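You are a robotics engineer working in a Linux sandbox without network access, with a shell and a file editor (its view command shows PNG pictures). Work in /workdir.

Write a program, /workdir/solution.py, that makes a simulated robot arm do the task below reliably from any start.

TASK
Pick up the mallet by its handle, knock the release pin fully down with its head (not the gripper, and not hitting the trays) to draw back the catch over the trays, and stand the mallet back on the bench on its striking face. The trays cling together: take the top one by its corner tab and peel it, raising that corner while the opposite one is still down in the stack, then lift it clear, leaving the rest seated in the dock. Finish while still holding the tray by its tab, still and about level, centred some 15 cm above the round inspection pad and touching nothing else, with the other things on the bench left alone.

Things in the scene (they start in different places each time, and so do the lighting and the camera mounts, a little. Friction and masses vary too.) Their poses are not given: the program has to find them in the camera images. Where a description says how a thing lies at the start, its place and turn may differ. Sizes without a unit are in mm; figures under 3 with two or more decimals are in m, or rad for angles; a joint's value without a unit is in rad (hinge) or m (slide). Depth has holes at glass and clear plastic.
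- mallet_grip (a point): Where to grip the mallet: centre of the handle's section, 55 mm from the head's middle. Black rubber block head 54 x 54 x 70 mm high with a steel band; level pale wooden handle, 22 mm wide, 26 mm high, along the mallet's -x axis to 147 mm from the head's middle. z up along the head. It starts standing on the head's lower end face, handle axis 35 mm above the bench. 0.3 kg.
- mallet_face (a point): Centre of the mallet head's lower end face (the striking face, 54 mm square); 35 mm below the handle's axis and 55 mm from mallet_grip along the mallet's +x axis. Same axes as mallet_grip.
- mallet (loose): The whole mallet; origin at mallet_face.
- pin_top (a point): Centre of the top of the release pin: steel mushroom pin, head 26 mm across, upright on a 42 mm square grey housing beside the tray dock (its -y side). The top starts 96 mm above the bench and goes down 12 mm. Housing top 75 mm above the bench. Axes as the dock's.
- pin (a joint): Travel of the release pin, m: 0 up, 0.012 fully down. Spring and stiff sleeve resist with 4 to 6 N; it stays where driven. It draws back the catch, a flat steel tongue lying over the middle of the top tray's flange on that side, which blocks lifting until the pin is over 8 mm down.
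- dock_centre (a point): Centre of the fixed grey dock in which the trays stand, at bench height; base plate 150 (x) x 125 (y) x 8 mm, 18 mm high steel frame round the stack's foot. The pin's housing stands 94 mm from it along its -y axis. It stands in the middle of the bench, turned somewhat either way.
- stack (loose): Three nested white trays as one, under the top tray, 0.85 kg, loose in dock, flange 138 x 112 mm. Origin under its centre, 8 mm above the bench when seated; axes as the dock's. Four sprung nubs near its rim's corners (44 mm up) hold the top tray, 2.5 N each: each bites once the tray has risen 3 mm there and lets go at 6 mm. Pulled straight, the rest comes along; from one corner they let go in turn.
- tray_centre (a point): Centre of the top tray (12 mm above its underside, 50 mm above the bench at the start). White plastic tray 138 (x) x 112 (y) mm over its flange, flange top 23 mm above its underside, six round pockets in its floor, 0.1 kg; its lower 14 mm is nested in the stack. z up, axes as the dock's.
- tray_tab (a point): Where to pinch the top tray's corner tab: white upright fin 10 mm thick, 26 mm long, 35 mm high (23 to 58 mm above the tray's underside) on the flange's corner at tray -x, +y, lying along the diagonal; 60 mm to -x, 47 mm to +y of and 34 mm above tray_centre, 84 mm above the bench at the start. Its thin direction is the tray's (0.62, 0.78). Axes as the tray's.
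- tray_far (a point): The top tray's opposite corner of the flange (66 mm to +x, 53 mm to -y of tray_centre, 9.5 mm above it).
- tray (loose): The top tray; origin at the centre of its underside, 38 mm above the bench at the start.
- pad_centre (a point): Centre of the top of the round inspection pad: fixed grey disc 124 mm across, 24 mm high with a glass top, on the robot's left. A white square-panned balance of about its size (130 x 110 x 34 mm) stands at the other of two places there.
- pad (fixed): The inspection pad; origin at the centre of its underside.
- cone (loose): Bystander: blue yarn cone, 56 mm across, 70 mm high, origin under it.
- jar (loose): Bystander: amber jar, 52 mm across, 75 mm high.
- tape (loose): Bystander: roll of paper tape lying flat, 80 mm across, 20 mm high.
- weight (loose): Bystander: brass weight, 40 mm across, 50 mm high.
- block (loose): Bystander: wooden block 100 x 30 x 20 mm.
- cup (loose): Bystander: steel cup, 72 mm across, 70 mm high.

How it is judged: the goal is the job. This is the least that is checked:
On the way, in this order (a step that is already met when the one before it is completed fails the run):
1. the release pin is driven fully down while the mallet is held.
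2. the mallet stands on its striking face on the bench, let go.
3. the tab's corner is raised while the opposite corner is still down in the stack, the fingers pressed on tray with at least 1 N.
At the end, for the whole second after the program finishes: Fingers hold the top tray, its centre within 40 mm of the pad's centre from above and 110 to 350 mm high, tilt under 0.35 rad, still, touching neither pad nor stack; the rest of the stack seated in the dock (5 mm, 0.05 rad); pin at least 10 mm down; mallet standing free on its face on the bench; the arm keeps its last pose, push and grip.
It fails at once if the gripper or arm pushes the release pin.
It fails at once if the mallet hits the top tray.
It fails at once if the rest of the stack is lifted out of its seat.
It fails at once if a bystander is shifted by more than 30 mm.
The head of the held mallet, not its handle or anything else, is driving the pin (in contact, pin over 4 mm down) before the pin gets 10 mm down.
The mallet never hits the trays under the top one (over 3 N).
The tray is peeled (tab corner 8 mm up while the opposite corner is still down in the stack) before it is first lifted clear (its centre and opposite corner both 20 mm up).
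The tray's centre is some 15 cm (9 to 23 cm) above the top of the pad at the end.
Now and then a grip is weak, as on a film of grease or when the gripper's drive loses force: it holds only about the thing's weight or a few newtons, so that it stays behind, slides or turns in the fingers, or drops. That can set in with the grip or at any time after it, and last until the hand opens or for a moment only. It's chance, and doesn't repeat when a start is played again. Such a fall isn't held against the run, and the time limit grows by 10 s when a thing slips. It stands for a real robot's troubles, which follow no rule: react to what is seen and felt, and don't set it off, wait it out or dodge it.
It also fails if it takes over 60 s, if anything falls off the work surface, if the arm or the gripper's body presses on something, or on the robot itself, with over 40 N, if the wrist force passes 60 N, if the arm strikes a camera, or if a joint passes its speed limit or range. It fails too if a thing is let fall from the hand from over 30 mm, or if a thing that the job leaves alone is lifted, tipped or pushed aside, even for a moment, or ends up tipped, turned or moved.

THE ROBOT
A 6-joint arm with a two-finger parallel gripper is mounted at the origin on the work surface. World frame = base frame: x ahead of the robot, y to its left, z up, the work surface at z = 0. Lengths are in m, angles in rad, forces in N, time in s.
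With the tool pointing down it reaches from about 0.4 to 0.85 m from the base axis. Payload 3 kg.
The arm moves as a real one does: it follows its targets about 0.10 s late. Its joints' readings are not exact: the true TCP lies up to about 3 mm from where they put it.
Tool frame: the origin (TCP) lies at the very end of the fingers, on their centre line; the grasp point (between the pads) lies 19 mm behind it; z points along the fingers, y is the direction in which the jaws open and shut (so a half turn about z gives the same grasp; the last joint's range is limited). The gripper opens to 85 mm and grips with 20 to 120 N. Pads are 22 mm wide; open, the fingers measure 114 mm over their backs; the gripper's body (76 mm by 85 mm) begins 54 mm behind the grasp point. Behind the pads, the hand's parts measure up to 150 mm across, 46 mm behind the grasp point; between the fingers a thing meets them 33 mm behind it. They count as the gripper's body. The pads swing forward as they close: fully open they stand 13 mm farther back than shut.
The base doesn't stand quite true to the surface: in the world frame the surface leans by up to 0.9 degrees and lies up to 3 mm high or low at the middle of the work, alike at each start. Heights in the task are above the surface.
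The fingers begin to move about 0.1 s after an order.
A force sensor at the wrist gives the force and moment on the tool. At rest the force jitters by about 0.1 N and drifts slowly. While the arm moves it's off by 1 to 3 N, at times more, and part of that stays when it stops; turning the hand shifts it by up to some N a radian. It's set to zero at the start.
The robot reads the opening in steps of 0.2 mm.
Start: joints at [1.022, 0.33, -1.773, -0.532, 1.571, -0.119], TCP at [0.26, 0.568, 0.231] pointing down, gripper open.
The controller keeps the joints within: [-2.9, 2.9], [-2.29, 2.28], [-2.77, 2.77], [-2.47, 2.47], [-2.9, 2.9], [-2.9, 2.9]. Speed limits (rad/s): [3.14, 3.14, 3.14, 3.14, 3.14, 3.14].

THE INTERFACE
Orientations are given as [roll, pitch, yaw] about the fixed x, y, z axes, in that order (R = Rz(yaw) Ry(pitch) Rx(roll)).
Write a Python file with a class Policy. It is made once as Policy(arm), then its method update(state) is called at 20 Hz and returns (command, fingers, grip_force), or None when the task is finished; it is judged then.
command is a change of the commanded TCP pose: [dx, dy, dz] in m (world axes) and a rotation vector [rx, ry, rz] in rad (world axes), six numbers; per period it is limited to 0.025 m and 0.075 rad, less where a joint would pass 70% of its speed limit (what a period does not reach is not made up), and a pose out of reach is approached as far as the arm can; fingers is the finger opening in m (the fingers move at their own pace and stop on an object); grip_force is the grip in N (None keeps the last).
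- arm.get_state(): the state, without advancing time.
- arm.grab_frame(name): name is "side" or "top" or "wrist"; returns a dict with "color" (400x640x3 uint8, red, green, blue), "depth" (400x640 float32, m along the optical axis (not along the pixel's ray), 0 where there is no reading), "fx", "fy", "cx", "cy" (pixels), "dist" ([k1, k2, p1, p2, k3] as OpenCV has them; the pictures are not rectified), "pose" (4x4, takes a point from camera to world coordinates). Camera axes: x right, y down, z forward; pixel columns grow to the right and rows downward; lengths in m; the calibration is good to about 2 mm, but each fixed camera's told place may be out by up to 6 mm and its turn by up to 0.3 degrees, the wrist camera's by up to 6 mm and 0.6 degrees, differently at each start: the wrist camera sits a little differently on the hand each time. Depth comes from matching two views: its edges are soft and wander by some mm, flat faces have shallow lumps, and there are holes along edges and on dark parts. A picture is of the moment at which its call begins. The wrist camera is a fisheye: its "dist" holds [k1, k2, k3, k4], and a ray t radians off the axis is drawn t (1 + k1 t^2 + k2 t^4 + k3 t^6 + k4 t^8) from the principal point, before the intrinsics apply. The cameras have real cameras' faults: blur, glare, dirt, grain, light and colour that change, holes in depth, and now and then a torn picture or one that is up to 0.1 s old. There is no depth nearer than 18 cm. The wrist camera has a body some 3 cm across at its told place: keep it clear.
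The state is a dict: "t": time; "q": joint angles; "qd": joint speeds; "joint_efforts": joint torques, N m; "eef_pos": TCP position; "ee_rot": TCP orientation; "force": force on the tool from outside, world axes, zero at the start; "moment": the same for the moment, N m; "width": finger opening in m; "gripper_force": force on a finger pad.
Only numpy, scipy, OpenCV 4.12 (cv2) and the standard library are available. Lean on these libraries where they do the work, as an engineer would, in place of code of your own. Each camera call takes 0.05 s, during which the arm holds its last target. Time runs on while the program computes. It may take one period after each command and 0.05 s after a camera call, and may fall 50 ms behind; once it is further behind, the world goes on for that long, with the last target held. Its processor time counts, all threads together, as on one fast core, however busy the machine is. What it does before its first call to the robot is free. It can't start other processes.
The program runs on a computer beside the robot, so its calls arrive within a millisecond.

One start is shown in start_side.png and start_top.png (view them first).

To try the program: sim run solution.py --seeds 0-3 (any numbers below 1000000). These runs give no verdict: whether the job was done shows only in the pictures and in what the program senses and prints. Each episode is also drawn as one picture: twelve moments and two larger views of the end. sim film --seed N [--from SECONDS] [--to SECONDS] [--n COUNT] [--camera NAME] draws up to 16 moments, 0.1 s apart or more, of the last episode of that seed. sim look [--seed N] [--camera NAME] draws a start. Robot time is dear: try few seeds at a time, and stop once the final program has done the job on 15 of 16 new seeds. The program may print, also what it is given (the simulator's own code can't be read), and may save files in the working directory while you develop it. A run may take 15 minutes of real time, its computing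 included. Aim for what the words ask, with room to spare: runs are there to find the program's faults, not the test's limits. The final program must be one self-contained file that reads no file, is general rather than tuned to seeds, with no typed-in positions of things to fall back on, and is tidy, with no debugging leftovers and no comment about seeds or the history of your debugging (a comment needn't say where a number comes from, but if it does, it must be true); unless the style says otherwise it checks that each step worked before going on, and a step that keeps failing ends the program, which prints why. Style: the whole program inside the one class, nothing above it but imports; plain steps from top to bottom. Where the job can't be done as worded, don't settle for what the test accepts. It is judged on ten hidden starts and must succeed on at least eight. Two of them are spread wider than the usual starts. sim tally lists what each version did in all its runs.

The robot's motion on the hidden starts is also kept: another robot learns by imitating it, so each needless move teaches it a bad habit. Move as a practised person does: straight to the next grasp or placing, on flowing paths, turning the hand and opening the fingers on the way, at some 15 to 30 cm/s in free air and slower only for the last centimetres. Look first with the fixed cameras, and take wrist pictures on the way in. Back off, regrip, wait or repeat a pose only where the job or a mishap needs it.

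View /workdir/start_side.png

View /workdir/start_top.png

```bash
cd /workdir; ls -la; sim --help; sim run --help; sim look --help; sim film --help; nproc; python3 -c "import numpy,scipy,cv2;print(numpy.__version__,scipy.__version__,cv2.__version__)"; python3 -c "import matplotlib"
```

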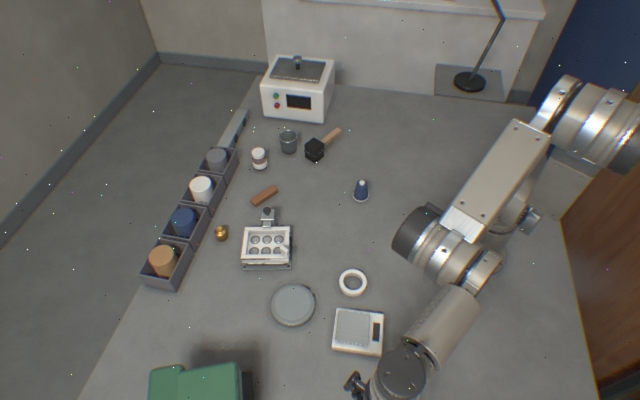

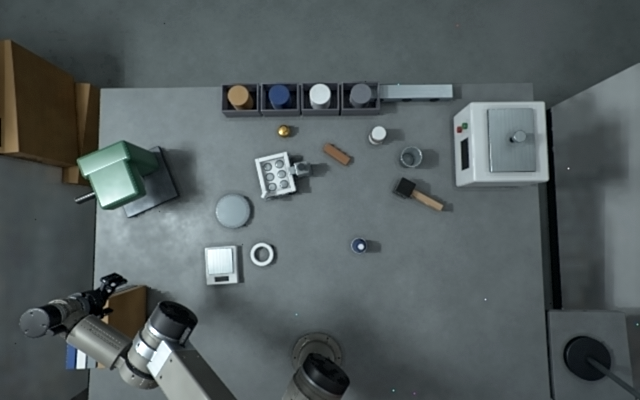

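```text
total 592
drwxr-xr-x  3 agent agent   4096 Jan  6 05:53 .
drwxr-xr-x 23 root  root    4096 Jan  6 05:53 ..
drwxr-xr-x  2 agent agent   4096 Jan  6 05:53 pics
-rw-r--r--  1 agent agent 302467 Jan  1  1970 start_side.png
-rw-r--r--  1 agent agent 287091 Jan  1  1970 start_top.png
usage: sim [-h] {run,look,film,tally} ...

positional arguments:
  {run,look,film,tally}

options:
  -h, --help            show this help message and exit
usage: sim run [-h] [--seeds SEEDS] [--film] program

positional arguments:
  program

options:
  -h, --help     show this help message and exit
  --seeds SEEDS
  --film
usage: sim look [-h] [--seed SEED] [--camera CAMERA]

options:
  -h, --help       show this help message and exit
  --seed SEED
  --camera CAMERA
usage: sim film [-h] [--seed SEED] [--from START] [--to STOP] [--n N]
                [--camera CAMERA]

options:
  -h, --help       show this help message and exit
  --seed SEED
  --from START
  --to STOP
  --n N
  --camera CAMERA
4
2.3.5 1.16.1 4.12.0
Traceback (most recent call last):
  File "<string>", line 1, in <module>
    import matplotlib
ModuleNotFoundError: No module named 'matplotlib'
```

```bash
cd /workdir; mkdir -p data; cat > probe.py <<'E'
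import numpy as np, pickle, time, os
class Policy:
    def __init__(s, arm):
        s.arm=arm
    def update(s, st):
        out={'st':st}
        for n in ('top','side','wrist'):
            out[n]=[s.arm.grab_frame(n) for i in range(3)]
        k=len(os.listdir('/workdir/data'))
        pickle.dump(out,open('/workdir/data/p%d_%d.pkl'%(k,os.getpid()),'wb'))
        print(k,st)
        for n in ('top','side','wrist'):
            print(n,{k:v for k,v in out[n][0].items() if k not in('color','depth')})
        return None
E
sim run probe.py --seeds 0-1; ls data pics; sim tally
```

```text
seed 0: ran (1.75 s)
  peaks (forces smoothed over 0.04 s; joint_speed as a share of its limit): {'wrist_N': 0.02, 'joint_speed': 0.0}
  printed:
    0 {'t': 0.0, 'q': array([ 1.02179876,  0.3303747 , -1.77324139, -0.53166488,  1.57079989,
           -0.11905175]), 'qd': array([ 0.00108175, -0.00086095, -0.00274361, -0.00036836, -0.00168448,
           -0.00022941]), 'joint_efforts': array([ 3.72265241e-01, -4.96788367e+01,  2.29019724e+01, -5.63112576e+00,
           -8.28111151e-04,  2.29081951e-03]), 'eef_pos': array([0.26043224, 0.56790656, 0.23075349]), 'ee_rot': array([-3.14145194e+00,  1.14629040e-03,  1.14085059e+00]), 'force': array([0., 0., 0.]), 'moment': array([-5.91533104e-05, -8.32305976e-04,  5.03470541e-04]), 'gripper_force': 0.0, 'width': 0.085456}
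    top {'fx': 352.73333333333335, 'fy': 352.73333333333335, 'cx': 319.5, 'cy': 199.5, 'dist': array([-0.05,  0.06,  0.  ,  0.  ,  0.  ]), 'pose': array([[-0.00734772, -0.99640493,  0.08439926,  0.43410604],
           [-0.99996842,  0.00757703,  0.00239698, -0.03871344],
           [-0.00302786, -0.08437898, -0.99642913,  1.2268775 ],
           [ 0.        ,  0.        ,  0.        ,  1.        ]])}
    side {'fx': 393.54, 'fy': 393.06, 'cx': 316.42, 'cy': 202.01, 'dist': array([-0.05248,  0.06424,  0.00052,  0.00041, -0.0226 ]), 'pose': array([[-9.56884653e-01, -2.23670466e-01,  1.85319407e-01,
             3.02088736e-01],
           [-2.90467141e-01,  7.35129558e-01, -6.12546630e-01,
             7.21767334e-01],
           [ 7.74816070e-04, -6.39965668e-01, -7.68403113e-01,
             1.02751780e+00],
           [ 0.00000000e+00,  0.00000000e+00,  0.00000000e+00,
             1.00000000e+00]])}
    wrist {'fx': 419.3, 'fy': 419.0, 'cx': 319.5, 'cy': 199.5, 'dist': array([-0.012,  0.   ,  0.   ,  0.   ]), 'pose': array([[ 9.08626021e-01, -3.97049188e-01, -1.29424482e-01,
             2.93978945e-01],
           [-4.17610117e-01, -8.63340051e-01, -2.83276802e-01,
             6.39989802e-01],
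           [ 7.37485227e-04,  3.11441646e-01, -9.50264993e-01,
             3.74166227e-01],
           [ 0.00000000e+00,  0.00000000e+00,  0.00000000e+00,
             1.00000000e+00]])}
seed 1: ran (1.75 s)
  peaks (forces smoothed over 0.04 s; joint_speed as a share of its limit): {'wrist_N': 0.02, 'joint_speed': 0.0}
  printed:
    1 {'t': 0.0, 'q': array([ 1.02182295,  0.33039687, -1.77327511, -0.53168895,  1.57080673,
           -0.11898778]), 'qd': array([-0.0005257 ,  0.00027219, -0.00240077,  0.00050233,  0.00278855,
            0.00179882]), 'joint_efforts': array([ 3.73531461e-01, -4.96864935e+01,  2.29048624e+01, -5.63025861e+00,
            5.62426470e-03,  5.39271246e-03]), 'eef_pos': array([0.2604127 , 0.56790634, 0.23072836]), 'ee_rot': array([-3.14144146e+00,  1.17707960e-03,  1.14081081e+00]), 'force': array([0., 0., 0.]), 'moment': array([0.0096469 , 0.0064309 , 0.00363506]), 'gripper_force': 0.0, 'width': 0.085456}
    top {'fx': 352.73333333333335, 'fy': 352.73333333333335, 'cx': 319.5, 'cy': 199.5, 'dist': array([-0.05,  0.06,  0.  ,  0.  ,  0.  ]), 'pose': array([[-0.02007716, -0.99535566,  0.0941489 ,  0.41635443],
           [-0.99976886,  0.02071166,  0.00576689, -0.02824644],
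           [-0.00769009, -0.09401135, -0.99554142,  1.24778348],
           [ 0.        ,  0.        ,  0.        ,  1.        ]])}
    side {'fx': 393.54, 'fy': 393.06, 'cx': 316.42, 'cy': 202.01, 'dist': array([-0.05248,  0.06424,  0.00052,  0.00041, -0.0226 ]), 'pose': array([[-0.96658242, -0.18094589,  0.18159573,  0.30148629],
           [-0.25502491,  0.75080256, -0.60930929,  0.73602355],
           [-0.02609052, -0.63525909, -0.77185826,  1.04200198],
           [ 0.        ,  0.        ,  0.        ,  1.        ]])}
    wrist {'fx': 419.3, 'fy': 419.0, 'cx': 319.5, 'cy': 199.5, 'dist': array([-0.012,  0.   ,  0.   ,  0.   ]), 'pose': array([[ 9.08626021e-01, -3.97049188e-01, -1.29424482e-01,
             2.93983473e-01],
           [-4.17610117e-01, -8.63340051e-01, -2.83276802e-01,
             6.39986692e-01],
           [ 7.37485227e-04,  3.11441646e-01, -9.50264993e-01,
             3.74160487e-01],
           [ 0.00000000e+00,  0.00000000e+00,  0.00000000e+00,
             1.00000000e+00]])}
2 run
data:
p0_875.pkl
p1_876.pkl

pics:
version 1, probe.py: 2 runs, on seeds 0-1; peak wrist force 0 N, highest fall 0 mm, largest shift of a thing to be left alone 0 mm
The program as it stands hasn't run.
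```

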